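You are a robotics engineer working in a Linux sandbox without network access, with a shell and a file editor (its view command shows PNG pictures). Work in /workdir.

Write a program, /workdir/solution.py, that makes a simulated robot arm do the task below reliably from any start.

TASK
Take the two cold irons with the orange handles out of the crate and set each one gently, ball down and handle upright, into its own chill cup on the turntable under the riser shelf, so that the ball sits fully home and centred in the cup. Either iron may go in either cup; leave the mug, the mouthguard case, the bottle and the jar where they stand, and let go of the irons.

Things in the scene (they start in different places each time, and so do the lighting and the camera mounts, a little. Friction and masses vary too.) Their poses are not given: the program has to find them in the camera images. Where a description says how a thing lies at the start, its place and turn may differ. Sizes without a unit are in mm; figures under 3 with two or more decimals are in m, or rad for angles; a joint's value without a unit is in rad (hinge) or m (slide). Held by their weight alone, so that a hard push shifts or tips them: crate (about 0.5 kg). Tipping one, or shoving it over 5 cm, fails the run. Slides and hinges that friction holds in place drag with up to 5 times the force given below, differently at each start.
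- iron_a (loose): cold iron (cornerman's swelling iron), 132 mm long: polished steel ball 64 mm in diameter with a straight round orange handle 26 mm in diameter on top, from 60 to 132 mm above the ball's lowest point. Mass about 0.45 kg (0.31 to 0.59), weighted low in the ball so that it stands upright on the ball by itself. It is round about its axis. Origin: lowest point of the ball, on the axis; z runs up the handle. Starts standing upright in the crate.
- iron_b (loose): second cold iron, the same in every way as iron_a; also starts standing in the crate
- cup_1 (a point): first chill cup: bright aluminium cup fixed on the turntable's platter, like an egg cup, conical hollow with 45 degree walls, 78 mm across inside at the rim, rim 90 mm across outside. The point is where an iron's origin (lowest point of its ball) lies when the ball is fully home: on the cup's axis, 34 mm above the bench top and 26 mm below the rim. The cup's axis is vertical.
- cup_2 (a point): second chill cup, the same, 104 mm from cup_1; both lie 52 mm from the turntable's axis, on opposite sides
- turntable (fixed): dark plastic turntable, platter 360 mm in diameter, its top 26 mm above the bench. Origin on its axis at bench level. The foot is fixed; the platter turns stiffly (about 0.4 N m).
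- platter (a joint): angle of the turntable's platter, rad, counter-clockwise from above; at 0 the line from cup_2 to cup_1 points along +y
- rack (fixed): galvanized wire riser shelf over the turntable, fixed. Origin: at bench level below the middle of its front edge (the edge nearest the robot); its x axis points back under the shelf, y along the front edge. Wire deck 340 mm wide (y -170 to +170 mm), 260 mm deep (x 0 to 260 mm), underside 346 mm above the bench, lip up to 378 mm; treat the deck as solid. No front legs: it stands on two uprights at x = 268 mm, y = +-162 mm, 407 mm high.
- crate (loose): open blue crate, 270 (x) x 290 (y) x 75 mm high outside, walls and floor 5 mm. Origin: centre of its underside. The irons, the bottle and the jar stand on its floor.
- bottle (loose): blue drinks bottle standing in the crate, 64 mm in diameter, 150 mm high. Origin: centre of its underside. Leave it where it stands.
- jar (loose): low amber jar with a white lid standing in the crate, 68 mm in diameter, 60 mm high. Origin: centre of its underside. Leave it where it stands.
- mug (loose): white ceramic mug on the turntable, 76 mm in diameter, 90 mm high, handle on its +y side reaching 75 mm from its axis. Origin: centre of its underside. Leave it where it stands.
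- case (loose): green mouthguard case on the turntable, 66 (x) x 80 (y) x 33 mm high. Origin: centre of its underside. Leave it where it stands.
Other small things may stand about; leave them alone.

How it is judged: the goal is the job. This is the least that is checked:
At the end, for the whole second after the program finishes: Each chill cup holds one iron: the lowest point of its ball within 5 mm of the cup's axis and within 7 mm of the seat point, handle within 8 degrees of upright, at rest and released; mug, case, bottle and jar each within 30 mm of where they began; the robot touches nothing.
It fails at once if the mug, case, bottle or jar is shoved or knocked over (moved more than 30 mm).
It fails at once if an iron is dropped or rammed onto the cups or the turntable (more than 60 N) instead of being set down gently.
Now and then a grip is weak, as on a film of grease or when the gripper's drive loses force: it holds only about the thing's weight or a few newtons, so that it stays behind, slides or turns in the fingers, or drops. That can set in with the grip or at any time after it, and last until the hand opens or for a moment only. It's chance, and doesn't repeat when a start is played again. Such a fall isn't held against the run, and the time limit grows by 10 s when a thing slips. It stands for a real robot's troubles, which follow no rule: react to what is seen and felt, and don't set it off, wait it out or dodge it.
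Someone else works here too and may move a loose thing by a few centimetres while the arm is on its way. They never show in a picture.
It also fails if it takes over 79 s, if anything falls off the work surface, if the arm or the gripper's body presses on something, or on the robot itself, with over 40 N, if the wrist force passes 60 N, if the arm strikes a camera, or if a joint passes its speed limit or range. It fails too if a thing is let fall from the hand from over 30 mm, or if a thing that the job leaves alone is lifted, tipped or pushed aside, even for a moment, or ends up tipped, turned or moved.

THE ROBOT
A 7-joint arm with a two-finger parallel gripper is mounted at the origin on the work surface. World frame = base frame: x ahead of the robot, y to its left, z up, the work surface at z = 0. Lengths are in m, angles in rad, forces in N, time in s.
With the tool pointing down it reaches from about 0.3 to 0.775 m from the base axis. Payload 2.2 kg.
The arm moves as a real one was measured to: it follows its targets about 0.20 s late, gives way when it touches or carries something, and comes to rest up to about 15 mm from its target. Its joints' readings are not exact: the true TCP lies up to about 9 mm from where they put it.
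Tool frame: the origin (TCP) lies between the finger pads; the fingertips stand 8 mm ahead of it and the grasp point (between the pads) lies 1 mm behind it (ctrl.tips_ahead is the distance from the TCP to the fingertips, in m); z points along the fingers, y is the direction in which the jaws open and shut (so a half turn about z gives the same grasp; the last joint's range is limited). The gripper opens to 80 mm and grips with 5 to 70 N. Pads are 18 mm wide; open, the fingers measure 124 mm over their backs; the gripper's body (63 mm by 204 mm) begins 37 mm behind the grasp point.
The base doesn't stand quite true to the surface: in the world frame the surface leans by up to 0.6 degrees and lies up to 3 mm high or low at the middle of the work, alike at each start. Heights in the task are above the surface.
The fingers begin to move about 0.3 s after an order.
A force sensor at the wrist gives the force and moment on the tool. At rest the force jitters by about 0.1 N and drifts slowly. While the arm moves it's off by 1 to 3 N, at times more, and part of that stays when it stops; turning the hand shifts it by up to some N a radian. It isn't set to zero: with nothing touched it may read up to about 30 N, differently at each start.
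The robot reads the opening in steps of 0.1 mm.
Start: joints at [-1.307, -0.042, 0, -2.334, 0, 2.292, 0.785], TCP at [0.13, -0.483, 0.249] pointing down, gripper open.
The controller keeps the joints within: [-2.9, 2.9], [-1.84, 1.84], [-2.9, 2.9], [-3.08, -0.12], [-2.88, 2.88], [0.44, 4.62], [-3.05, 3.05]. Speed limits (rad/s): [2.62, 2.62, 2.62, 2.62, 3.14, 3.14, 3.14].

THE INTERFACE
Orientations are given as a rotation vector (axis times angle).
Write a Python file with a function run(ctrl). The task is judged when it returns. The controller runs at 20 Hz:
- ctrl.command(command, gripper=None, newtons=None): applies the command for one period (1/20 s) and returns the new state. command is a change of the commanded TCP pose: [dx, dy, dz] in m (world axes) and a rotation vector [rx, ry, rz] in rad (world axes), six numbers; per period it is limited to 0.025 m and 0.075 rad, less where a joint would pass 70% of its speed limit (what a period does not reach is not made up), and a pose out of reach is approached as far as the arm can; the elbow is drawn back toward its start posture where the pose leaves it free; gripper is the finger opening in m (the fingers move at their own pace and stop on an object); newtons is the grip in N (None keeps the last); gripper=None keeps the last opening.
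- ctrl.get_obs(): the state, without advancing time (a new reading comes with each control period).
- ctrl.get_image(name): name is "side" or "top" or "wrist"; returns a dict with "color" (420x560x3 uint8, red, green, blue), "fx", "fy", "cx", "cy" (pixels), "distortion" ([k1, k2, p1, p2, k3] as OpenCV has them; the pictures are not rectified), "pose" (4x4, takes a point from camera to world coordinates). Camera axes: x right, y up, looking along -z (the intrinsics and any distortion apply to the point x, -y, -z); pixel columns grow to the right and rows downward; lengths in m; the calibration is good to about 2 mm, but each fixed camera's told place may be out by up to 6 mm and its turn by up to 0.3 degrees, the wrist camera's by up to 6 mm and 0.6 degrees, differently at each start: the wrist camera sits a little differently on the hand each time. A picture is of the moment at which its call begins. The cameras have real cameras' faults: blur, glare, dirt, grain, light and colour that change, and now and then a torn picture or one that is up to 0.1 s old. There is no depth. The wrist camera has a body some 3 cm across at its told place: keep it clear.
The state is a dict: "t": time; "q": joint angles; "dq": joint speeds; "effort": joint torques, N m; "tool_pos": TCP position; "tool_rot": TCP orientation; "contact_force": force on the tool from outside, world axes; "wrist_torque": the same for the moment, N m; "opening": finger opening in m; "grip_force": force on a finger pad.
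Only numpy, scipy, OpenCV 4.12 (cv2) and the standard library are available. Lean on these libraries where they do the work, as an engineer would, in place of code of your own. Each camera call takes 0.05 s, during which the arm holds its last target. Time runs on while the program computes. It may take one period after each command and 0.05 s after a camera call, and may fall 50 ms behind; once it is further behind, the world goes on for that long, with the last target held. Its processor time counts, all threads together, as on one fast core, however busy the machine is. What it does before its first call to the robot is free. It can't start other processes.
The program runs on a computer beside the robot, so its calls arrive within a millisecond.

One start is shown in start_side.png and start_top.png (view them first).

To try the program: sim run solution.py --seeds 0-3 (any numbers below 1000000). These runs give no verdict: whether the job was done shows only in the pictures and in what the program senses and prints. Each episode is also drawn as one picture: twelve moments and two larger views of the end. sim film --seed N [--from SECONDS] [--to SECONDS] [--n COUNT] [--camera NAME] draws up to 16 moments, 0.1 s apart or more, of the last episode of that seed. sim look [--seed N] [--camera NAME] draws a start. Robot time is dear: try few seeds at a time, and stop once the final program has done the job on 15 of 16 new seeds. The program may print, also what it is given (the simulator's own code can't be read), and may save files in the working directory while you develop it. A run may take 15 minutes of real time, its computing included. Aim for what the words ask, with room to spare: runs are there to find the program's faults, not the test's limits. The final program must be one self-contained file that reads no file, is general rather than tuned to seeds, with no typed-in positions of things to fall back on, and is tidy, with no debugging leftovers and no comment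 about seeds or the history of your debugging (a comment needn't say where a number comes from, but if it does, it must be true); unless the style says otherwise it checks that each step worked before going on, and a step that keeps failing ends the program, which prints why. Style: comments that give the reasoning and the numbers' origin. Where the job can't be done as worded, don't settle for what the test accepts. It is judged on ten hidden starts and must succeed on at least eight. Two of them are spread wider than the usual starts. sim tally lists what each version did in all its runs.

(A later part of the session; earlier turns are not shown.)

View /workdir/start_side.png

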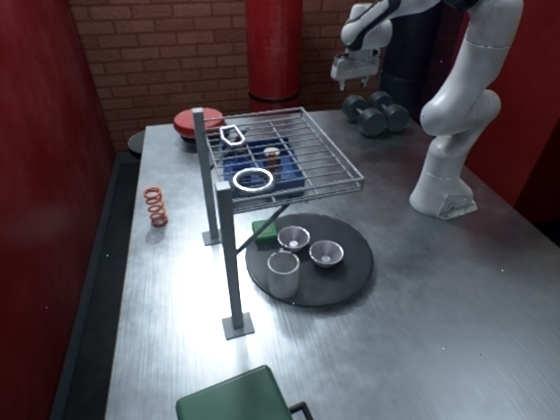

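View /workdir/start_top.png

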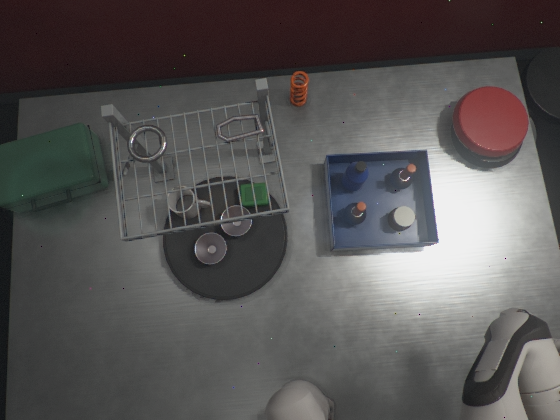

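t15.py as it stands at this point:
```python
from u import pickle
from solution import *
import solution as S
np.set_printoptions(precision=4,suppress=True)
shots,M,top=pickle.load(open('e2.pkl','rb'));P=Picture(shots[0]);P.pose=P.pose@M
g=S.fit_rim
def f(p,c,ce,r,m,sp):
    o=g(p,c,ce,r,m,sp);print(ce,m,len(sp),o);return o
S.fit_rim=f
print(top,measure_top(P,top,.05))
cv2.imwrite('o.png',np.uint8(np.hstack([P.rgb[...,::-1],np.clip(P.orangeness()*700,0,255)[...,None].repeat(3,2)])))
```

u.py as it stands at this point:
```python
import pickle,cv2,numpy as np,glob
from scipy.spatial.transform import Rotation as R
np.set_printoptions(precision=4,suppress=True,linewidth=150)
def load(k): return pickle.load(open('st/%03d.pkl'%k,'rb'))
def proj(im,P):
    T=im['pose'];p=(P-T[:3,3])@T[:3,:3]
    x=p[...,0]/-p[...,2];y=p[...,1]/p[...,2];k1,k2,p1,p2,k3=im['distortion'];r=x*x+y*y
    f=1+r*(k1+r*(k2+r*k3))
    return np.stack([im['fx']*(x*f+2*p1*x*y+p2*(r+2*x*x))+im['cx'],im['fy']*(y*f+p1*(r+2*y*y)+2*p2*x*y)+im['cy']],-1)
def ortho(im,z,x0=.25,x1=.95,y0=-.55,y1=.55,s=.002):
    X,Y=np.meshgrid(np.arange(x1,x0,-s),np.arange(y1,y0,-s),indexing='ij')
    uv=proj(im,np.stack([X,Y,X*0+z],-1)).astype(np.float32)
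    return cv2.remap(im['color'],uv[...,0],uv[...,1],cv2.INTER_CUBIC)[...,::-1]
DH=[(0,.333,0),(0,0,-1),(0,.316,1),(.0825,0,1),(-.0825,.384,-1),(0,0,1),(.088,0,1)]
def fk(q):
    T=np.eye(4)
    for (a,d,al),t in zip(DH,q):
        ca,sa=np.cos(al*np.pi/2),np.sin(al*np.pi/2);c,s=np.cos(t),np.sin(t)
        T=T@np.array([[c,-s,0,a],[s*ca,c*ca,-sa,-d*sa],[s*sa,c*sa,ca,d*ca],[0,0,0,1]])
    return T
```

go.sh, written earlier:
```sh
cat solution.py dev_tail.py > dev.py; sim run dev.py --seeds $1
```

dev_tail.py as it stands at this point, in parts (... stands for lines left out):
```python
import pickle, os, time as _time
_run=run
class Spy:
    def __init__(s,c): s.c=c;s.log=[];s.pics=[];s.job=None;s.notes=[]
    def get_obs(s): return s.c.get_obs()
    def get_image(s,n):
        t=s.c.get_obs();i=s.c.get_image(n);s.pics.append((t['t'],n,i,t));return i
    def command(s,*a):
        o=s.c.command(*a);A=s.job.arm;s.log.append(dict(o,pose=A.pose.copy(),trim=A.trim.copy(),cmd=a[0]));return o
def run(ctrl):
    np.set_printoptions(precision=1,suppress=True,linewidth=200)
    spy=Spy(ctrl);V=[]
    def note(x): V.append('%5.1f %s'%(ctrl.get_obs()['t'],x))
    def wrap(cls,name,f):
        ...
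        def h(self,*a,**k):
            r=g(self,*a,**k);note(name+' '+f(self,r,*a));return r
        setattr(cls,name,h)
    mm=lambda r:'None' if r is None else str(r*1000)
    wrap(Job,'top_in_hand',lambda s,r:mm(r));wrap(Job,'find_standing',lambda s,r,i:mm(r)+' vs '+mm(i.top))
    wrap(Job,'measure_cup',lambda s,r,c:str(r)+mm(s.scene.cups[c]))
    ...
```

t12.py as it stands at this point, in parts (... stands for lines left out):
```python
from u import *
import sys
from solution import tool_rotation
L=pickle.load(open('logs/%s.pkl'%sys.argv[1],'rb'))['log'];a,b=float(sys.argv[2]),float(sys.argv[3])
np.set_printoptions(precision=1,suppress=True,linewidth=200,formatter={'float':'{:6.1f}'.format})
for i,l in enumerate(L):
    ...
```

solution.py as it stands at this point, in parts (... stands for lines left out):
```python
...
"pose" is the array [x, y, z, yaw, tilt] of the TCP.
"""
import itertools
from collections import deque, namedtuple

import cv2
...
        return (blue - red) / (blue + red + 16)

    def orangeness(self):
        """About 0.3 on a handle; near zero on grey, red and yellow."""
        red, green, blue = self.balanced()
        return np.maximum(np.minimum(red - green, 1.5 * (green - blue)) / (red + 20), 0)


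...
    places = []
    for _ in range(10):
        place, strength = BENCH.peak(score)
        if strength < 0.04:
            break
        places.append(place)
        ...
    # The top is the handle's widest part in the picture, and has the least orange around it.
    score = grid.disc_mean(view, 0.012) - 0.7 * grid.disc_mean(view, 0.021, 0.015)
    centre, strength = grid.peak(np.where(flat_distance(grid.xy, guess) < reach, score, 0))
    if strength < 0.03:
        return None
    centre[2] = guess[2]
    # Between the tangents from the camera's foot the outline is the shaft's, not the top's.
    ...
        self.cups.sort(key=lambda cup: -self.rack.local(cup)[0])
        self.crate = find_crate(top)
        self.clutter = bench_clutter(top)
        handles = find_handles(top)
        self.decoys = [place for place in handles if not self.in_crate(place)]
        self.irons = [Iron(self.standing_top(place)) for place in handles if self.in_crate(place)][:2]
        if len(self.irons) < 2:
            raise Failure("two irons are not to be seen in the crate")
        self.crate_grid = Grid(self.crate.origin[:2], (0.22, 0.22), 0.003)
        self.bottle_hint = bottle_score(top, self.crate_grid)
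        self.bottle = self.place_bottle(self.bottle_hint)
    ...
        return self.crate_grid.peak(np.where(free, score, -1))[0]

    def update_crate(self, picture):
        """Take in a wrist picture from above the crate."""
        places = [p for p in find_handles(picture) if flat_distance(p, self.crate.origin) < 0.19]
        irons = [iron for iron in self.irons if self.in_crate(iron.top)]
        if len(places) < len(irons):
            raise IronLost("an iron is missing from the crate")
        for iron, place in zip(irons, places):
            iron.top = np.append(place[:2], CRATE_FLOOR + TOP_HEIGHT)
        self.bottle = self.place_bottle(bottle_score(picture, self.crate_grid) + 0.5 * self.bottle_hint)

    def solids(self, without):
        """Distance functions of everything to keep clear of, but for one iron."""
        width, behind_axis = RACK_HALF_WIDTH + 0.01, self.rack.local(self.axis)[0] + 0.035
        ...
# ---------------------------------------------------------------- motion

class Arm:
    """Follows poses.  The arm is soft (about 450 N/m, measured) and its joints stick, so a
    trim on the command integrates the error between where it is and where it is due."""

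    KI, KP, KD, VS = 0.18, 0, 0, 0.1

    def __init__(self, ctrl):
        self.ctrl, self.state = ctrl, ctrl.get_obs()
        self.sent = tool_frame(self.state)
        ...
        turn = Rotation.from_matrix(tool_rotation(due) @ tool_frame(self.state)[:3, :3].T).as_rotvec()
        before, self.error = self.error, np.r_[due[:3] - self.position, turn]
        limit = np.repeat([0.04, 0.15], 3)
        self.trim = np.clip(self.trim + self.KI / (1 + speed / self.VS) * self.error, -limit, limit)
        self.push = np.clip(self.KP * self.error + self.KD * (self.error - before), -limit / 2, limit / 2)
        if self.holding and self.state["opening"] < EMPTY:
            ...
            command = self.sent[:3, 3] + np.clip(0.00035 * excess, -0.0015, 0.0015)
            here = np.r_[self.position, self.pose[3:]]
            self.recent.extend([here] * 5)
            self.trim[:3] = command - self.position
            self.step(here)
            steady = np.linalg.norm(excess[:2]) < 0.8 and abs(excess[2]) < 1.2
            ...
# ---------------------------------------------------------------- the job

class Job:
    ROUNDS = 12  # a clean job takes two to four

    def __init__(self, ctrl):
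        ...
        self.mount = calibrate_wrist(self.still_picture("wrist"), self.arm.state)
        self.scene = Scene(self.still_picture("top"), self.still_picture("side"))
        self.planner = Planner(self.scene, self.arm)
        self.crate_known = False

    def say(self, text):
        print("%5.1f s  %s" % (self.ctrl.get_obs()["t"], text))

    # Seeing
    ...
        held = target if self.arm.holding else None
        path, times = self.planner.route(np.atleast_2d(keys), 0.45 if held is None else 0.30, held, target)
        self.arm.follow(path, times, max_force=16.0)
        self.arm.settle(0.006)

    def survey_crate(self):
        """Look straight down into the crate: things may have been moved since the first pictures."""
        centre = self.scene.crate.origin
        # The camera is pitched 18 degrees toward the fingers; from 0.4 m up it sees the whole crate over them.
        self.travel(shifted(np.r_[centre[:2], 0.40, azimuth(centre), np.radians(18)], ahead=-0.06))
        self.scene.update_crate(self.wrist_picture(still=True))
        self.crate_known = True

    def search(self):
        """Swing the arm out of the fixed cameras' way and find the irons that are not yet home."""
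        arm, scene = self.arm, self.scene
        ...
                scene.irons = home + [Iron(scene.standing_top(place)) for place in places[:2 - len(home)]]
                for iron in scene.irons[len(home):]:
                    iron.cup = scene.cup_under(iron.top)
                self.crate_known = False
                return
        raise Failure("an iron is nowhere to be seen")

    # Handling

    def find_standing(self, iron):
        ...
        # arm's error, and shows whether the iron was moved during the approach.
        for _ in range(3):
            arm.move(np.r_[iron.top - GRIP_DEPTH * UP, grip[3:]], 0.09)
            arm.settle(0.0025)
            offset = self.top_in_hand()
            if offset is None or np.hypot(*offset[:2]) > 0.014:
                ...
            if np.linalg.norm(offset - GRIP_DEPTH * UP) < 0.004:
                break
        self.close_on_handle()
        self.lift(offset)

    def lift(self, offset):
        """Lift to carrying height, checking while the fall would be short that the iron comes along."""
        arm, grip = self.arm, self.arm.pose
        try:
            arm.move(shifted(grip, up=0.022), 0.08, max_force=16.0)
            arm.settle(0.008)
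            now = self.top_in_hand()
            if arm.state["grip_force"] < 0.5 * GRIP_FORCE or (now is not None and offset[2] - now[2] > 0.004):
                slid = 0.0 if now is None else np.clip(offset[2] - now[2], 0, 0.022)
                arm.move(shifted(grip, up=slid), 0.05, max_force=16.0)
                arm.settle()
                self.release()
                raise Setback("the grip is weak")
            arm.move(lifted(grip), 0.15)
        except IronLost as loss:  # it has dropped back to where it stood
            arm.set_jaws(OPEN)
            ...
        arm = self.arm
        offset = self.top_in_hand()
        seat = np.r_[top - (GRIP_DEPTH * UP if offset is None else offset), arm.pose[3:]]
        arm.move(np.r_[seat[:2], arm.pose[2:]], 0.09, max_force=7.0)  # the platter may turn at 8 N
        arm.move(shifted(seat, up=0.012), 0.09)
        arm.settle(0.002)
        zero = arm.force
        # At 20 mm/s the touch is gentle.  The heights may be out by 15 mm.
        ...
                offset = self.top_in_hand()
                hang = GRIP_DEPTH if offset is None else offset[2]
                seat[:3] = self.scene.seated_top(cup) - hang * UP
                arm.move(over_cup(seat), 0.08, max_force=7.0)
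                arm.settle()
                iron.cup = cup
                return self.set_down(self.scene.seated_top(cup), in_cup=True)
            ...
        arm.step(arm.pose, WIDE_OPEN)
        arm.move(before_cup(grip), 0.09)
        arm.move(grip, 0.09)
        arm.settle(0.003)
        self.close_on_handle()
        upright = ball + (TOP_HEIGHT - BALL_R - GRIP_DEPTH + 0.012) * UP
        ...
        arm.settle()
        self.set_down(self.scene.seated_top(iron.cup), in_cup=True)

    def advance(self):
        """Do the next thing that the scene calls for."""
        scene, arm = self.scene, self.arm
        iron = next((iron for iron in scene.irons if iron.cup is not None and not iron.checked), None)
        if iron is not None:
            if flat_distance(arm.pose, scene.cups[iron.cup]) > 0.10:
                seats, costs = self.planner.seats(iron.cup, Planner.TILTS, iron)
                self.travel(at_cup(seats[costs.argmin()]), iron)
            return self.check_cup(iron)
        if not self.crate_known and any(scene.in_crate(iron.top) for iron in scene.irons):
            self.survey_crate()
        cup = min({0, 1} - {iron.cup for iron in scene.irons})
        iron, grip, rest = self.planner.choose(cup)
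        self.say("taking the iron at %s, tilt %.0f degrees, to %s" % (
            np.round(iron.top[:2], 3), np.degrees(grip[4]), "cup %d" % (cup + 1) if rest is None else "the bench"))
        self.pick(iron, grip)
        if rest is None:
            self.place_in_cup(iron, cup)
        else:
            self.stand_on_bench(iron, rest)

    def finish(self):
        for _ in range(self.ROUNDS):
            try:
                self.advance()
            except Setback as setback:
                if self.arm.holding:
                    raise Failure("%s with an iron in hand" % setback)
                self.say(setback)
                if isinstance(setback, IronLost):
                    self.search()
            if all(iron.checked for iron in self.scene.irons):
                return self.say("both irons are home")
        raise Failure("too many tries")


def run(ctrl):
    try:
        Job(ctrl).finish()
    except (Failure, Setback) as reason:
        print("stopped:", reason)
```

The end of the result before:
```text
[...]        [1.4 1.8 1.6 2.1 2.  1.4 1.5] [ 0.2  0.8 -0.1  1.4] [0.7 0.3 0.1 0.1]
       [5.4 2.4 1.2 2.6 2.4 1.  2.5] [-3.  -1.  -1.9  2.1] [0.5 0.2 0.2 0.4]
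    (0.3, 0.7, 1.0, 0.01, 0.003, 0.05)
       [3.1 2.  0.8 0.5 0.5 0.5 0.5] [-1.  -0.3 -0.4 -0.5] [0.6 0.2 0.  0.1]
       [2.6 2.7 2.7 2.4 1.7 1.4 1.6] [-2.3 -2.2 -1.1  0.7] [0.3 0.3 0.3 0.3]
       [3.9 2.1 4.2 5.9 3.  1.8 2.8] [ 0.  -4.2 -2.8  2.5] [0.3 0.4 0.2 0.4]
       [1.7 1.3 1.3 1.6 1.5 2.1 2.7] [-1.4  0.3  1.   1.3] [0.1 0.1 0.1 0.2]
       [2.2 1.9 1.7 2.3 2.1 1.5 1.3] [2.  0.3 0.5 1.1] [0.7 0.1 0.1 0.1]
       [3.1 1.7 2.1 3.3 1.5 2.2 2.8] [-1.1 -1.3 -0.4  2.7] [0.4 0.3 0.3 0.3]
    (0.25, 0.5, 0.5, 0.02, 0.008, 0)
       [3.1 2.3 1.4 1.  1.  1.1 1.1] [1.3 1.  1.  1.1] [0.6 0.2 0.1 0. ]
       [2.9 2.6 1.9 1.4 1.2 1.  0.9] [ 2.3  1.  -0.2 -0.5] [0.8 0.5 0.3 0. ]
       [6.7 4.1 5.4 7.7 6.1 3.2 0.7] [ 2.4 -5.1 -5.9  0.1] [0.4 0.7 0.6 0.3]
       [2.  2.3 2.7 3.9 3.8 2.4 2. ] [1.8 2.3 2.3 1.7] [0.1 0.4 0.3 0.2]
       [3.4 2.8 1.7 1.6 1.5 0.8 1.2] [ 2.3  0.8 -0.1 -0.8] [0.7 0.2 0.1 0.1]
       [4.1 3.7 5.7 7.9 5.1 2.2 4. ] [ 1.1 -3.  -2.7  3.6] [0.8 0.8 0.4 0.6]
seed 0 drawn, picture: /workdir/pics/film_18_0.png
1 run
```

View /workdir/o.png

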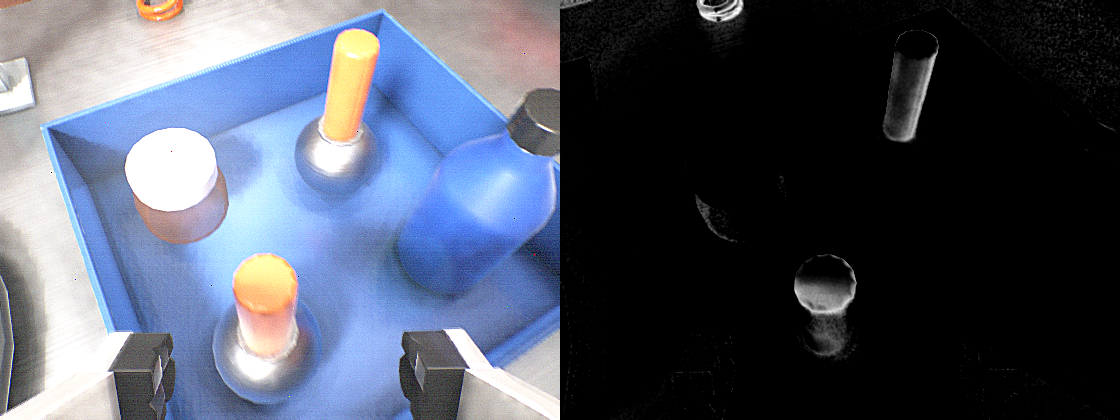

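```bash
cd /workdir; python3 - <<'E'
s=open('solution.py').read()
def rep(a,b):
    global s
    assert s.count(a)==1,a
    s=s.replace(a,b)
rep('''        """About 0.3 on a handle; near zero on grey, red and yellow."""
        red, green, blue = self.balanced()
        return np.maximum(np.minimum(red - green, 1.5 * (green - blue)) / (red + 20), 0)''','''        """About 0.5 on a handle, also where overexposure turns it yellow; zero on grey, red and green."""
        red, green, blue = self.balanced()
        warmth = np.minimum(red - blue, 2.5 * (green - blue)) - 2 * np.maximum(green - red - 15, 0)
        return np.maximum(warmth / (red + 30) - 0.03, 0)''')
rep("if strength < 0.04:","if strength < 0.06:")
rep("if strength < 0.03:\n        return None","if strength < 0.06:\n        return None")
rep('''    KI, KP, KD, VS = 0.18, 0, 0, 0.1

''','''    # Gains per period.  Tried on the arm: it rings at a proportional gain of 1 and is unstable at 1.4.
    KP, KI, KD = 0.6, 0.23, 0.7

''')
rep('''is soft (about 450 N/m, measured) and its joints stick, so a
    trim on the command integrates the error between where it is and where it is due."""''','''is soft (about 450 N/m, measured) and its joints stick, so the
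    command is offset by a PID term on the error between where it is and where it is due."""''')
rep('''        self.trim = np.clip(self.trim + self.KI / (1 + speed / self.VS) * self.error''','''        # The integral works only near rest: wound up against sliding friction, it would overshoot by 1 cm.
        self.trim = np.clip(self.trim + self.KI / (1 + speed / 0.006) * self.error''')
rep("self.trim[:3] = command - self.position","self.trim[:3], self.push[:3] = command - self.position, 0")
rep('''        arm.move(np.r_[seat[:2], arm.pose[2:]], 0.09, max_force=7.0)  # the platter may turn at 8 N
        arm.move(shifted(seat, up=0.012), 0.09)
        arm.settle(0.002)''','''        arm.move(shifted(seat, up=0.012), 0.12)
        arm.settle(0.003)''')
rep('''                arm.move(over_cup(seat), 0.08, max_force=7.0)
                arm.settle()''','''                arm.move(over_cup(seat), 0.10, max_force=7.0)  # 0.4 N m turn the platter: 8 N on a cup
                arm.settle(0.006)''')
rep("self.lift(offset)","self.lift()")
rep('''    def lift(self, offset):''','''    def lift(self):''')
rep('''        try:
            arm.move(shifted(grip, up=0.022), 0.08, max_force=16.0)
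            arm.settle(0.008)
            now = self.top_in_hand()
            if arm.state["grip_force"] < 0.5 * GRIP_FORCE or (now is not None and offset[2] - now[2] > 0.004):
                slid = 0.0 if now is None else np.clip(offset[2] - now[2], 0, 0.022)
                arm.move(shifted(grip, up=slid), 0.05, max_force=16.0)''','''        before = self.top_in_hand()
        try:
            arm.move(shifted(grip, up=0.025), 0.10, max_force=16.0)  # the weight takes back 10 mm of that at first
            arm.settle(0.008)
            after = self.top_in_hand()
            slid = 0.0 if before is None or after is None else before[2] - after[2]
            if arm.state["grip_force"] < 0.5 * GRIP_FORCE or slid > 0.004:
                arm.move(shifted(grip, up=max(slid, 0)), 0.05, max_force=16.0)''')
rep("arm.move(lifted(grip), 0.15)","arm.move(lifted(grip), 0.18)")
rep("self.arm.settle(0.006)\n\n    def survey","self.arm.settle(0.008)\n\n    def survey")
rep("arm.settle(0.0025)","arm.settle(0.003)")
rep("< 0.0004:\n                return","< 0.0005:\n                return")
open('solution.py','w').write(s)
t=open('dev_tail.py').read()
t=t.replace("        o=s.c.command(*a);","        if s.c.get_obs()['t']>s.limit: raise Failure('DEV time')\n        o=s.c.command(*a);").replace("s.notes=[]","s.notes=[];s.limit=77.5")
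t=t.replace("    #INJECT","    def sy(s,r,x):\n        if 'slipped' in str(x) or 'weak' in str(x): spy.limit+=9\n        return str(x)\n    wrap(Job,'say',sy)\n    #INJECT")
t=t.replace("    np.set_printoptions(precision=1,suppress=True,linewidth=200)\n","    np.set_printoptions(precision=2,suppress=True,linewidth=200)\n").replace("str(r*1000)","str((r*1000).round(1))")
open('dev_tail.py','w').write(t)
E
python3 t15.py; cat > t16.py <<'E'
from u import load,pickle,glob
from solution import *
import solution as S
np.set_printoptions(precision=3,suppress=True,linewidth=200)
g=Grid.peak
for k in range(12):
    d=load(k);o=[]
    def f(s,x):
        r=g(s,x);o.append('%.2f@%.2f,%.2f'%(r[1],*r[0][:2]));return r
    Grid.peak=f;find_handles(Picture(d['top']));print(k,*o);o=[];find_handles(Picture(d['side']));print('      side',*o)
E
python3 t16.py
```

```text
[ 0.496  -0.015   0.1345] 0.07972469925880432 42 [ 0.4997 -0.0174  0.1283]
[ 0.496  -0.024   0.1345] [ 0.4997 -0.0174  0.1283]
0 0.38@0.60,-0.13 0.32@0.84,-0.09 0.09@0.50,-0.02 0.08@0.60,0.32 0.04@0.68,0.20
      side 0.30@0.50,0.02 0.20@0.48,-0.04 0.16@0.60,-0.08 0.15@0.59,-0.14 0.08@0.60,-0.60 0.08@0.54,-0.60 0.07@0.27,-0.60 0.07@0.84,-0.60 0.06@0.22,-0.60 0.06@0.16,-0.60
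1 0.40@0.49,-0.12 0.37@0.60,-0.15 0.05@0.61,-0.54
      side 0.26@0.50,-0.10 0.20@0.59,-0.12 0.17@0.51,-0.05 0.15@0.59,-0.17 0.06@0.48,-0.16 0.06@0.62,0.27
2 0.31@0.54,0.23 0.23@0.64,0.24 0.07@0.53,0.31 0.04@0.72,-0.16
      side 0.34@0.64,0.24 0.34@0.54,0.23 0.14@0.55,0.28 0.08@0.65,0.30 0.06@0.66,-0.44
3 0.36@0.60,0.15 0.34@0.60,0.27 0.04@0.68,0.16
      side 0.29@0.59,0.13 0.28@0.60,0.26 0.20@0.60,0.18 0.08@0.60,0.31 0.07@0.29,-0.60 0.03@0.68,-0.06
4 0.32@0.46,-0.25 0.27@0.56,-0.32 0.11@0.16,-0.60 0.07@0.70,0.20 0.04@0.67,0.10
      side 0.22@0.46,-0.25 0.19@0.56,-0.35 0.17@0.47,-0.19 0.10@0.70,0.20 0.08@0.72,0.28 0.08@0.54,-0.41 0.07@0.67,0.32 0.07@0.40,-0.55 0.06@0.56,-0.30 0.06@0.27,-0.60
5 0.38@0.84,-0.08 0.34@0.57,0.06 0.32@0.58,0.16 0.03@0.46,-0.31
      side 0.33@0.58,0.18 0.25@0.56,0.07 0.22@0.57,0.12 0.09@0.29,-0.60 0.07@0.62,-0.57 0.05@0.84,-0.60
6 0.28@0.56,0.24 0.27@0.65,0.20 0.19@0.84,-0.09 0.04@0.63,-0.07
      side 0.27@0.56,0.24 0.25@0.65,0.20 0.07@0.65,0.25 0.03@0.57,0.30
7 0.41@0.84,-0.07 0.41@0.58,-0.08 0.36@0.49,-0.20 0.09@0.54,-0.16 0.08@0.62,-0.59 0.05@0.54,0.18
      side 0.09@0.58,-0.04 0.08@0.48,-0.23 0.07@0.49,-0.14 0.06@0.84,-0.60
8 0.39@0.50,-0.18 0.39@0.61,-0.24 0.33@0.84,-0.08 0.07@0.59,-0.13 0.06@0.17,-0.60
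      side 0.15@0.61,-0.60 0.14@0.55,-0.60 0.12@0.28,-0.60 0.11@0.60,-0.28 0.10@0.22,-0.60 0.09@0.49,-0.18 0.08@0.16,-0.60 0.06@0.38,0.35
9 0.33@0.54,0.29 0.33@0.45,0.24 0.29@0.84,-0.07 0.09@0.81,-0.58 0.08@0.62,-0.60 0.07@0.51,-0.34 0.05@0.74,-0.60
      side 0.29@0.44,0.24 0.28@0.53,0.29 0.14@0.46,0.29 0.09@0.84,-0.60 0.08@0.54,0.34 0.06@0.60,0.24
10 0.39@0.84,-0.06 0.37@0.46,0.06 0.36@0.45,0.16 0.04@0.50,-0.30
      side 0.22@0.45,0.16 0.19@0.46,0.06 0.09@0.47,0.21 0.05@0.58,0.23
11 0.27@0.69,-0.08 0.24@0.84,-0.09 0.23@0.65,-0.21 0.02@0.57,0.39
      side 0.09@0.69,-0.11 0.07@0.66,-0.24 0.05@0.62,-0.60
```

```bash
cd /workdir; python3 - <<'E'
s=open('solution.py').read()
def rep(a,b):
    global s
    assert s.count(a)==1,a
    s=s.replace(a,b)
rep("        if strength < 0.06:\n            break","        if strength < 0.12:  # handles give about 0.3, the amber jar and the mug's shadows up to 0.1\n            break")
rep('''        handles = find_handles(top)
        self.decoys = [place for place in handles if not self.in_crate(place)]
        self.irons = [Iron(self.standing_top(place)) for place in handles if self.in_crate(place)][:2]
        if len(self.irons) < 2:
            raise Failure("two irons are not to be seen in the crate")
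''','''        self.decoys = [place for place in find_handles(top) if not self.in_crate(place)]
        # Both irons are somewhere in the crate; the wrist camera will tell where.
        self.irons = [Iron(self.standing_top(self.crate.origin)) for _ in range(2)]
''')
rep('''        """Take in a wrist picture from above the crate."""''','''        """Take in a wrist picture from above the crate; return the irons that it should show but does not."""''')
rep('''        if len(places) < len(irons):
            raise IronLost("an iron is missing from the crate")
''','')
rep('''+ 0.5 * self.bottle_hint)
''','''+ 0.5 * self.bottle_hint)
        return irons[len(places):]
''')
rep('''        self.scene.update_crate(self.wrist_picture(still=True))
''','''        missing = self.scene.update_crate(self.wrist_picture(still=True))
        if missing:
            self.iron = missing[0]
            raise IronLost("an iron is missing from the crate")
''')
a=s.index('    def search(self):');b=s.index('    # Handling')
s=s[:a]+'''    def search(self, lost):
        """Swing the arm out of the fixed cameras' way and find a lost iron; it rights itself where it falls."""
        arm, scene = self.arm, self.scene
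        scene.irons.remove(lost)
        side = np.copysign(1.15, arm.position[1])
        arm.step(arm.pose, OPEN)
        self.travel(np.r_[0.48 * heading(side) + 0.32 * UP, side, np.radians(15)])
        known = scene.decoys + [iron.top for iron in scene.irons]
        # The side camera sees under the shelf.  What neither sees is looked for in the crate, from the wrist.
        sightings = (place for camera in ("top", "side") for place in find_handles(self.still_picture(camera))
                     if np.hypot(*place[:2]) < 0.8 and all(flat_distance(place, other) > 0.055 for other in known))
        found = Iron(scene.standing_top(next(sightings, scene.crate.origin)))
        found.cup = scene.cup_under(found.top)
        scene.irons.append(found)
        self.crate_known &= not scene.in_crate(found.top)

'''+s[b:]
rep('''        self.crate_known = False

    def say''','''        self.crate_known = False
        self.iron = None  # the one being dealt with

    def say''')
a=s.index('    def advance(self):');b=s.index('def run(ctrl)')
s=s[:a]+'''    def advance(self):
        """Do the next thing that the scene calls for."""
        scene = self.scene
        for iron in scene.irons:
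            if iron.cup is not None and not iron.checked:
                self.iron = iron
                if flat_distance(self.arm.pose, scene.cups[iron.cup]) > 0.10:
                    seats, costs = self.planner.seats(iron.cup, Planner.TILTS, iron)
                    self.travel(at_cup(seats[costs.argmin()]), iron)
                return self.check_cup(iron)
        if not self.crate_known:
            self.survey_crate()
        cup = min({0, 1} - {iron.cup for iron in scene.irons})
        self.iron, grip, rest = self.planner.choose(cup)
        self.say("taking the iron at (%.3f, %.3f), tilt %.0f degrees, to %s" % (
            *grip[:2], np.degrees(grip[4]), "cup %d" % (cup + 1) if rest is None else "the bench"))
        self.pick(self.iron, grip)
        if rest is None:
            self.place_in_cup(self.iron, cup)
        else:
            self.stand_on_bench(self.iron, rest)

    def finish(self):
        setbacks = Counter()
        for _ in range(self.ROUNDS):
            try:
                self.advance()
            except Setback as setback:
                self.say(setback)
                setbacks[str(setback)] += 1
                if self.arm.holding or setbacks[str(setback)] > 3:
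                    raise Failure("cannot get past this: %s" % setback)
                if isinstance(setback, IronLost):
                    self.search(self.iron)
            if all(iron.checked for iron in self.scene.irons):
                return self.say("both irons are home")
        raise Failure("too many tries")


'''+s[b:]
rep("from collections import deque","from collections import Counter, deque")
rep("ROUNDS = 12  # a clean job takes two to four","ROUNDS = 14  # a clean job takes four to six")
open('solution.py','w').write(s)
E
cat > show.py <<'E'
from u import *
import sys
from solution import Picture,SPOKES,UP
rows=[]
for k in sys.argv[1:]:
    I=pickle.load(open('logs/%s.pkl'%k,'rb'));P=I['pics']
    g=lambda p:np.ascontiguousarray(p[2]['color'][...,::-1])
    sv=g(P[10]);pp=Picture(P[10][2]);pp.pose=pp.pose@I['mount'];cv2.polylines(sv,[np.int32(pp.project(I['bottle']+.155*UP+.017*SPOKES))],True,(0,255,255))
    cv2.putText(sv,k,(5,20),0,.7,(0,255,0),2)
    a,b=g(P[4]),g(P[-3]);diff=np.dstack([cv2.cvtColor(x,cv2.COLOR_BGR2GRAY)*(110/np.median(x[250:])) for x in(a,a,b)]).clip(0,255).astype(np.uint8)
    rows.append(np.hstack([sv,diff,g(P[-2]),g(P[-1])]))
cv2.imwrite('o.png',cv2.resize(np.vstack(rows),None,fx=.88,fy=.88,interpolation=cv2.INTER_AREA))
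E
rm logs/*; sh go.sh 0,3,4,5 || sh go.sh 3-5; tail -n 80 logs/*.txt; python3 show.py $(ls logs | grep pkl | cut -d. -f1)
```

View /workdir/o.png

```text
seed 0: ran (41.82 s, 0.62 s of it while the program computed)
  peaks (forces smoothed over 0.04 s; joint_speed as a share of its limit): {'wrist_N': 5.97, 'joint_speed': 0.69}
  printed:
      3.7 s  taking the iron at (0.496, -0.020), tilt 50 degrees, to cup 1
     22.4 s  iron in cup 1 leans 2.6 degrees
     22.5 s  taking the iron at (0.604, -0.140), tilt 20 degrees, to cup 2
     28.7 s  the handle is not between the fingers
     28.8 s  taking the iron at (0.597, -0.133), tilt 20 degrees, to cup 2
     32.5 s  the handle is not between the fingers
     32.6 s  taking the iron at (0.597, -0.135), tilt 20 degrees, to cup 2
     36.4 s  the handle is not between the fingers
     36.5 s  taking the iron at (0.597, -0.135), tilt 20 degrees, to cup 2
     40.3 s  the handle is not between the fingers
    stopped: cannot get past this: the handle is not between the fingers
    log 301243
seed 3: ran (49.0 s, 0.4 s of it while the program computed)
  peaks (forces smoothed over 0.04 s; joint_speed as a share of its limit): {'wrist_N': 6.73, 'joint_speed': 0.6}
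  printed:
      4.5 s  taking the iron at (0.540, 0.228), tilt 50 degrees, to cup 1
     26.9 s  iron in cup 1 leans 2.2 degrees
     26.9 s  taking the iron at (0.652, 0.236), tilt 50 degrees, to cup 2
     47.5 s  iron in cup 2 leans 1.1 degrees
     47.5 s  both irons are home
    log 327311
seed 4: ran (47.19 s, 0.44 s of it while the program computed)
  peaks (forces smoothed over 0.04 s; joint_speed as a share of its limit): {'wrist_N': 7.52, 'joint_speed': 0.57}
  printed:
      2.8 s  taking the iron at (0.464, -0.260), tilt 50 degrees, to cup 1
     23.0 s  iron in cup 1 leans 1.8 degrees
     23.0 s  taking the iron at (0.564, -0.332), tilt 50 degrees, to cup 2
     45.7 s  iron in cup 2 leans 3.0 degrees
     45.7 s  both irons are home
    log 317287
seed 5: ran (49.63 s, 0.53 s of it while the program computed)
  peaks (forces smoothed over 0.04 s; joint_speed as a share of its limit): {'wrist_N': 7.98, 'joint_speed': 0.62}
  printed:
      4.0 s  taking the iron at (0.588, 0.160), tilt 50 degrees, to cup 1
     25.4 s  iron in cup 1 leans 1.3 degrees
     25.4 s  taking the iron at (0.576, 0.056), tilt 27 degrees, to cup 2
     48.2 s  iron in cup 2 leans 1.2 degrees
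     48.2 s  both irons are home
    log 304429
seed 0 drawn, picture: /workdir/pics/film_22_0.png
seed 3 drawn, picture: /workdir/pics/film_22_3.png
seed 4 drawn, picture: /workdir/pics/film_22_4.png
seed 5 drawn, picture: /workdir/pics/film_22_5.png
4 run
==> logs/301243.txt <==
  0.7 bottle [ 494. -163.    0.] irons ['[548.  -88.  134.5]', '[548.  -88.  134.5]'] cups ['[634.8 261.4  60. ]', '[565.2 338.6  60. ]']
  0.7 route 1.3s
  3.5 travel q [-0.44 -0.38  0.26 -2.36  0.14  2.3   0.68] pred [-0.51 -0.39  0.32 -2.37  0.18  2.3   0.65] err [-2.34  1.12 -0.67 -0.81 -0.03 -2.34]
  3.6 survey_crate bottle [ 500. -169.    0.] irons ['[ 604.  -140.   134.5]', '[496.  -20.  134.5]']
  3.7 say taking the iron at (0.496, -0.020), tilt 50 degrees, to cup 1
  3.8 route 1.4s
  6.2 travel q [ 0.04  0.3   0.35 -2.75  0.95  4.04  0.59] pred [-0.05  0.3   0.43 -2.75  0.95  4.03  0.57] err [-1.53 -0.27  0.16 11.97 10.59  4.15]
  6.3 find_standing [498.4 -17.3 132.3] vs [496.  -20.  134.5]
  6.3 tightest 29
  8.0 top_in_hand [-5.   1.2 23. ]
  9.4 top_in_hand [ 1.   0.1 18.6]
 10.1 set_jaws 25.1 60N
 10.2 top_in_hand [ 0.7 -1.  18.1]
 11.4 top_in_hand [ 0.8 -1.1 17.7]
 12.2 route 1.1s
 14.3 travel q [ 1.02  0.52 -0.3  -2.13  1.33  3.63  0.17] pred [ 1.04  0.53 -0.33 -2.13  1.32  3.61  0.2 ] err [ 1.99 -2.02  0.21  5.39 -0.77 -6.11]
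 14.3 tightest 18
 14.4 measure_cup True[640.2 262.6  64.1]
 14.5 top_in_hand [ 0.4  0.5 17.5]
 16.1 top_in_hand [ 1.8 -0.9 17.4]
 19.4 press F [-0.09 -0.12  7.83] pos [634.3 261.7 149.6] rot [-0.26  0.3  -0.11]
 20.1 press F [-0.27  0.15  5.3 ] pos [635.1 263.  149.5] rot [ 0.09 -0.14 -0.02]
 20.8 set_jaws 58.5 0N
 22.3 find_standing [640.8 264.3 161.7] vs [640.2 262.6 167.6]
 22.4 measure_cup True[637.9 267.4  61.8]
 22.4 say iron in cup 1 leans 2.6 degrees
 22.5 say taking the iron at (0.604, -0.140), tilt 20 degrees, to cup 2
 22.5 route 2.1s
 25.9 travel q [-0.27  0.28  0.04 -2.23  0.42  2.81 -0.01] pred [ 0.14  0.3  -0.36 -2.22  0.66  2.75 -0.18] err [-2.34 -0.83  1.86 -0.29  0.07 -1.12]
 26.0 find_standing [ 596.6 -133.2  132. ] vs [ 604.  -140.   134.5]
 26.0 tightest 26
 27.7 top_in_hand None
 28.7 say the handle is not between the fingers
 28.8 say taking the iron at (0.597, -0.133), tilt 20 degrees, to cup 2
 28.8 route 0.2s
 29.9 travel q [-0.48  0.27  0.23 -2.24  0.41  2.74 -0.25] pred [-0.46  0.28  0.21 -2.24  0.42  2.75 -0.26] err [ 1.71 -2.31 -2.2  -3.73 -5.75 -8.02]
 30.0 find_standing [ 597.1 -134.6  132.8] vs [ 596.6 -133.2  132. ]
 30.0 tightest 20
 31.5 top_in_hand None
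 32.5 say the handle is not between the fingers
 32.6 say taking the iron at (0.597, -0.135), tilt 20 degrees, to cup 2
 32.6 route 0.0s
 33.3 travel q [-0.48  0.27  0.23 -2.24  0.42  2.75 -0.25] pred [-0.48  0.28  0.23 -2.23  0.41  2.75 -0.25] err [ 0.61 -0.12 -1.13 -2.44  1.44  1.37]
 33.4 find_standing [ 597.1 -134.5  132. ] vs [ 597.1 -134.6  132.8]
 33.4 tightest 21
 35.4 top_in_hand None
 36.4 say the handle is not between the fingers
 36.5 say taking the iron at (0.597, -0.135), tilt 20 degrees, to cup 2
 36.5 route 0.0s
 37.2 travel q [-0.49  0.28  0.24 -2.24  0.4   2.75 -0.25] pred [-0.49  0.28  0.24 -2.23  0.4   2.75 -0.24] err [ 0.96  0.65 -1.    2.06  0.68 -4.11]
 37.3 find_standing [ 597.2 -134.5  132.5] vs [ 597.1 -134.5  132. ]
 37.3 tightest 20
 39.3 top_in_hand None
 40.3 say the handle is not between the fingers

==> logs/304429.txt <==
  0.7 bottle [459.  33.   0.] irons ['[516.   96.  134.5]', '[516.   96.  134.5]'] cups ['[ 547.8 -341.4   60. ]', '[ 468.2 -274.6   60. ]']
  0.7 route 1.6s
  3.7 travel q [-0.12 -0.48  0.27 -2.44  0.18  2.28  0.65] pred [-0.2  -0.5   0.34 -2.45  0.23  2.28  0.61] err [-1.58  0.2  -1.31 -0.79 -3.35 -0.19]
  3.9 survey_crate bottle [465.  33.   0.] irons ['[576.   56.  134.5]', '[588.  160.  134.5]']
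  4.0 say taking the iron at (0.588, 0.160), tilt 50 degrees, to cup 1
  4.0 route 1.8s
  6.7 travel q [ 0.66  0.53  0.02 -2.16  1.46  3.89  0.18] pred [ 0.73  0.53 -0.05 -2.16  1.48  3.85  0.19] err [-0.18 -0.62 -2.    5.18 10.09  5.1 ]
  6.8 find_standing [578.6 160.5 131.8] vs [588.  160.  134.5]
  6.8 tightest 27
  8.6 top_in_hand [-6.4  0.9 23.7]
 10.0 top_in_hand [ 0.9 -0.7 19.4]
 10.8 set_jaws 25.1 60N
 10.9 top_in_hand [ 1.5 -0.8 18.2]
 12.0 top_in_hand [ 1.4 -0.7 17.9]
 12.9 route 2.8s
 16.5 travel q [-0.46  0.37 -0.36 -2.45 -0.78  3.79  1.25] pred [-0.32  0.39 -0.51 -2.44 -0.81  3.84  1.3 ] err [ -1.13  -0.7    1.41 -13.85  -4.27   7.93]
 16.5 tightest 17
 16.6 measure_cup True[ 556.8 -336.9   61.5]
 16.7 top_in_hand [ 1.7 -0.4 18.5]
 18.4 top_in_hand [ 0.8 -0.6 18. ]
 21.2 press F [ 0.7  -0.46  7.65] pos [ 550.3 -339.3  148.1] rot [ 0.14  0.64 -0.14]
 22.8 press F [ 0.25 -0.04  4.24] pos [ 551.8 -339.9  148.5] rot [-0.   -0.34  0.02]
 23.5 set_jaws 58.5 0N
 25.3 find_standing [ 558.5 -341.3  162.4] vs [ 556.8 -336.9  165. ]
 25.4 measure_cup True[ 556.9 -339.9   62.6]
 25.4 say iron in cup 1 leans 1.3 degrees
 25.4 say taking the iron at (0.576, 0.056), tilt 27 degrees, to cup 2
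 25.5 route 2.5s
 28.9 travel q [ 0.28  0.17 -0.09 -2.44  0.86  3.06 -0.17] pred [ 0.63  0.2  -0.44 -2.41  1.03  3.   -0.3 ] err [ 0.22 -4.28 -0.99  0.64  4.6  -4.38]
 29.0 find_standing [567.5  60.2 129.3] vs [576.   56.  134.5]
 29.0 tightest 22
 31.2 top_in_hand [-2.5  0.1 25.3]
 32.2 top_in_hand [ 0.6  0.5 19.1]
 33.0 set_jaws 25.0 60N
 33.1 top_in_hand [ 0.9  0.4 21. ]
 34.2 top_in_hand [ 0.9  0.3 18.4]
 35.2 route 2.0s
 38.3 travel q [-0.47 -0.08 -0.03 -2.77  0.21  3.16  0.58] pred [-0.48 -0.08 -0.01 -2.77  0.22  3.16  0.58] err [ 0.75  2.14 -0.68  0.49 -0.71  1.59]
 38.3 tightest 23
 38.4 measure_cup True[ 474.5 -281.6   62.9]
 38.5 top_in_hand [ 0.5 -1.3 18.6]
 40.1 top_in_hand [ 0.7 -0.6 18.7]
 44.1 press F [ 0.2  -0.23  9.1 ] pos [ 471.6 -279.1  145.4] rot [-0.15 -0.12 -0.02]
 45.7 press F [-0.82  0.16  5.44] pos [ 472.5 -279.2  145.7] rot [-0.03 -0.15  0.  ]
 46.4 set_jaws 58.5 0N
 48.1 find_standing [ 475.7 -282.7  164. ] vs [ 474.5 -281.6  166.4]
 48.2 measure_cup True[ 473.8 -282.2   62.7]
 48.2 say iron in cup 2 leans 1.2 degrees
 48.2 say both irons are home

==> logs/317287.txt <==
  0.7 bottle [ 547. -309.    0.] irons ['[ 484.  -264.   134.5]', '[ 484.  -264.   134.5]'] cups ['[654.6 104.3  60. ]', '[665.4 207.7  60. ]']
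  0.7 route 1.0s
  2.6 travel q [-0.76 -0.39  0.23 -2.37  0.13  2.3   0.69] pred [-0.78 -0.4   0.26 -2.38  0.15  2.3   0.68] err [ 1.57  2.96  0.84 -1.35 -5.66  0.73]
  2.7 survey_crate bottle [ 547. -201.    0.] irons ['[ 464.  -260.   134.5]', '[ 564.  -332.   134.5]']
  2.8 say taking the iron at (0.464, -0.260), tilt 50 degrees, to cup 1
  2.9 route 1.3s
  5.3 travel q [-0.49  0.29 -0.25 -2.76 -0.53  3.97  0.95] pred [-0.35  0.29 -0.39 -2.77 -0.55  3.97  0.98] err [-3.1   1.53  0.92 -9.84 13.48  2.64]
  5.4 find_standing [ 467.6 -247.   129.8] vs [ 464.  -260.   134.5]
  5.4 tightest 29
  7.2 top_in_hand [-3.6 -1.7 24.6]
  8.5 top_in_hand [ 1.  -0.9 18.2]
  9.2 set_jaws 25.1 60N
  9.3 top_in_hand [ 0.8 -0.3 19. ]
 10.4 top_in_hand [ 1.  -0.2 19.3]
 11.3 route 1.4s
 13.8 travel q [ 0.31  0.41  0.16 -2.32  0.96  3.78  0.3 ] pred [ 0.2   0.41  0.27 -2.33  0.97  3.79  0.25] err [-2.98 -3.7  -3.04  2.41 15.16  4.62]
 13.8 tightest 33
 13.9 measure_cup True[663.7 106.   63.3]
 14.0 top_in_hand [ 0.6  1.3 20.5]
 16.1 top_in_hand [ 0.4 -0.1 19.6]
 19.6 press F [-0.29  0.08  8.49] pos [658.  108.3 146. ] rot [ 0.07  0.71 -0.05]
 20.5 press F [ 0.31 -0.38  4.13] pos [659.1 108.4 146.3] rot [ 0.05 -0.27  0.01]
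 21.2 set_jaws 58.5 0N
 22.9 find_standing [664.5 108.6 162.6] vs [663.7 106.  166.8]
 23.0 measure_cup True[661.6 109.4  61.7]
 23.0 say iron in cup 1 leans 1.8 degrees
 23.0 say taking the iron at (0.564, -0.332), tilt 50 degrees, to cup 2
 23.0 route 1.5s
 25.9 travel q [ 1.31 -0.92 -1.97 -2.1   0.1   2.71 -0.76] pred [ 1.27 -1.   -1.94 -2.11 -0.08  2.72 -0.63] err [-0.6   0.48  0.05  0.85  0.97 -4.79]
 26.0 find_standing [ 562.  -320.6  123.9] vs [ 564.  -332.   134.5]
 26.0 tightest 29
 27.8 top_in_hand [-2.5  0.4 26.3]
 29.2 top_in_hand [-0.1 -0.7 19.9]
 29.9 set_jaws 25.1 60N
 30.0 top_in_hand [-0.2  0.6 19.7]
 31.1 top_in_hand [-0.4  0.5 20.2]
 32.1 route 3.5s
 36.9 travel q [-1.65 -1.14  1.94 -1.67  0.18  2.22  2.31] pred [-1.64 -1.14  1.94 -1.68  0.18  2.24  2.31] err [ 0.13  0.94 -0.65 -1.3  -3.86 11.27]
 36.9 tightest 18
 37.0 measure_cup True[678.7 209.8  59.8]
 37.1 top_in_hand [ 0.   0.9 21.3]
 38.9 top_in_hand [-0.3  1.4 21.1]
 41.9 press F [ 1.23 -0.29  8.56] pos [676.4 209.7 142.6] rot [ 0.05  0.59 -0.3 ]
 43.4 press F [-0.25  0.46  4.33] pos [678.1 209.1 142.9] rot [-0.   -0.22  0.37]
 44.1 set_jaws 58.5 0N
 45.6 find_standing [681.5 206.5 161.8] vs [678.7 209.8 163.3]
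 45.7 measure_cup True[677.9 210.   60.4]
 45.7 say iron in cup 2 leans 3.0 degrees
 45.7 say both irons are home

==> logs/327311.txt <==
  0.7 bottle [530. 221.   0.] irons ['[596.  272.  134.5]', '[596.  272.  134.5]'] cups ['[ 649.1 -188.9   60. ]', '[ 590.9 -275.1   60. ]']
  0.8 route 2.0s
  4.2 travel q [ 0.03 -0.06  0.39 -2.05  0.04  2.3   0.76] pred [-0.07 -0.07  0.48 -2.05  0.05  2.3   0.75] err [-0.79 -2.    0.55 -0.39 -2.23 -3.49]
  4.4 survey_crate bottle [695. 326.   0.] irons ['[540.  228.  134.5]', '[652.  236.  134.5]']
  4.5 say taking the iron at (0.540, 0.228), tilt 50 degrees, to cup 1
  4.5 route 1.0s
  7.0 travel q [-0.03  0.36  0.48 -2.63  0.18  3.83  0.55] pred [ 0.18  0.32  0.24 -2.66  0.09  3.85  0.67] err [ -4.12  -4.29   1.02  -6.53 -15.29  -1.17]
  7.1 find_standing [540.7 235.9 131.8] vs [540.  228.  134.5]
  7.1 tightest 29
  9.6 top_in_hand [-4.1 -2.2 25.3]
 10.8 top_in_hand [ 0.8  0.5 18.8]
 11.6 set_jaws 25.1 60N
 11.7 top_in_hand [ 0.6  0.1 19.8]
 12.8 top_in_hand [ 0.6  0.1 19.9]
 13.7 route 1.5s
 16.6 travel q [-0.61  0.4   0.07 -2.33 -0.86  3.65  1.18] pred [-0.51  0.41 -0.03 -2.33 -0.84  3.71  1.18] err [ -0.41   1.41   1.79  -2.05 -28.62  -0.48]
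 16.6 tightest 18
 16.8 measure_cup True[ 652.9 -180.8   63.4]
 16.9 top_in_hand [ 0.7 -0.3 19.5]
 18.6 top_in_hand [ 0.6 -0.3 19.6]
 22.8 press F [-0.26 -0.21  9.15] pos [ 651.6 -185.5  147.6] rot [-0.05 -1.11 -0.04]
 24.2 press F [0.26 0.01 4.74] pos [ 651.5 -185.4  147.9] rot [ 0.1  -1.08  0.03]
 24.9 set_jaws 58.5 0N
 26.8 find_standing [ 657.5 -184.6  163.2] vs [ 652.9 -180.8  166.9]
 26.9 measure_cup True[ 654.1 -183.8   63.7]
 26.9 say iron in cup 1 leans 2.2 degrees
 26.9 say taking the iron at (0.652, 0.236), tilt 50 degrees, to cup 2
 26.9 route 1.0s
 29.1 travel q [ 0.12  0.49  0.28 -2.29  0.2   3.64  0.53] pred [ 0.08  0.51  0.34 -2.3   0.25  3.67  0.46] err [ -2.4    1.78   0.65  -1.28 -16.77   0.42]
 29.2 find_standing [642.5 246.6 134. ] vs [652.  236.  134.5]
 29.2 tightest 29
 31.6 top_in_hand [-4.  -2.  23.7]
 32.9 top_in_hand [ 0.4  0.5 18.7]
 33.6 set_jaws 25.1 60N
 33.8 top_in_hand [ 0.8  0.2 19.6]
 34.9 top_in_hand [ 0.8  0.2 19.7]
 35.8 route 1.8s
 38.6 travel q [-0.32  0.31 -0.22 -2.51 -0.34  3.67  1.01] pred [-0.32  0.32 -0.22 -2.52 -0.32  3.74  0.99] err [ -5.1   -1.21  -2.07  -7.6  -34.28  -1.62]
 38.6 tightest 39
 38.8 measure_cup True[ 594.1 -266.5   64.8]
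 38.9 top_in_hand [ 2.2  0.3 19.7]
 40.4 top_in_hand [ 0.9  0.1 19.3]
 44.5 press F [ 0.52 -0.1   8.  ] pos [ 590.4 -267.6  148. ] rot [ 0.08 -0.72 -0.03]
 45.2 press F [ 0.14 -0.28  5.08] pos [ 590.3 -267.9  148.3] rot [-0.04 -0.62 -0.03]
 45.9 set_jaws 58.5 0N
 47.5 find_standing [ 596.6 -268.8  165.1] vs [ 594.1 -266.5  168.3]
 47.5 measure_cup True[ 595. -268.   64.]
 47.5 say iron in cup 2 leans 1.1 degrees
 47.5 say both irons are home
```

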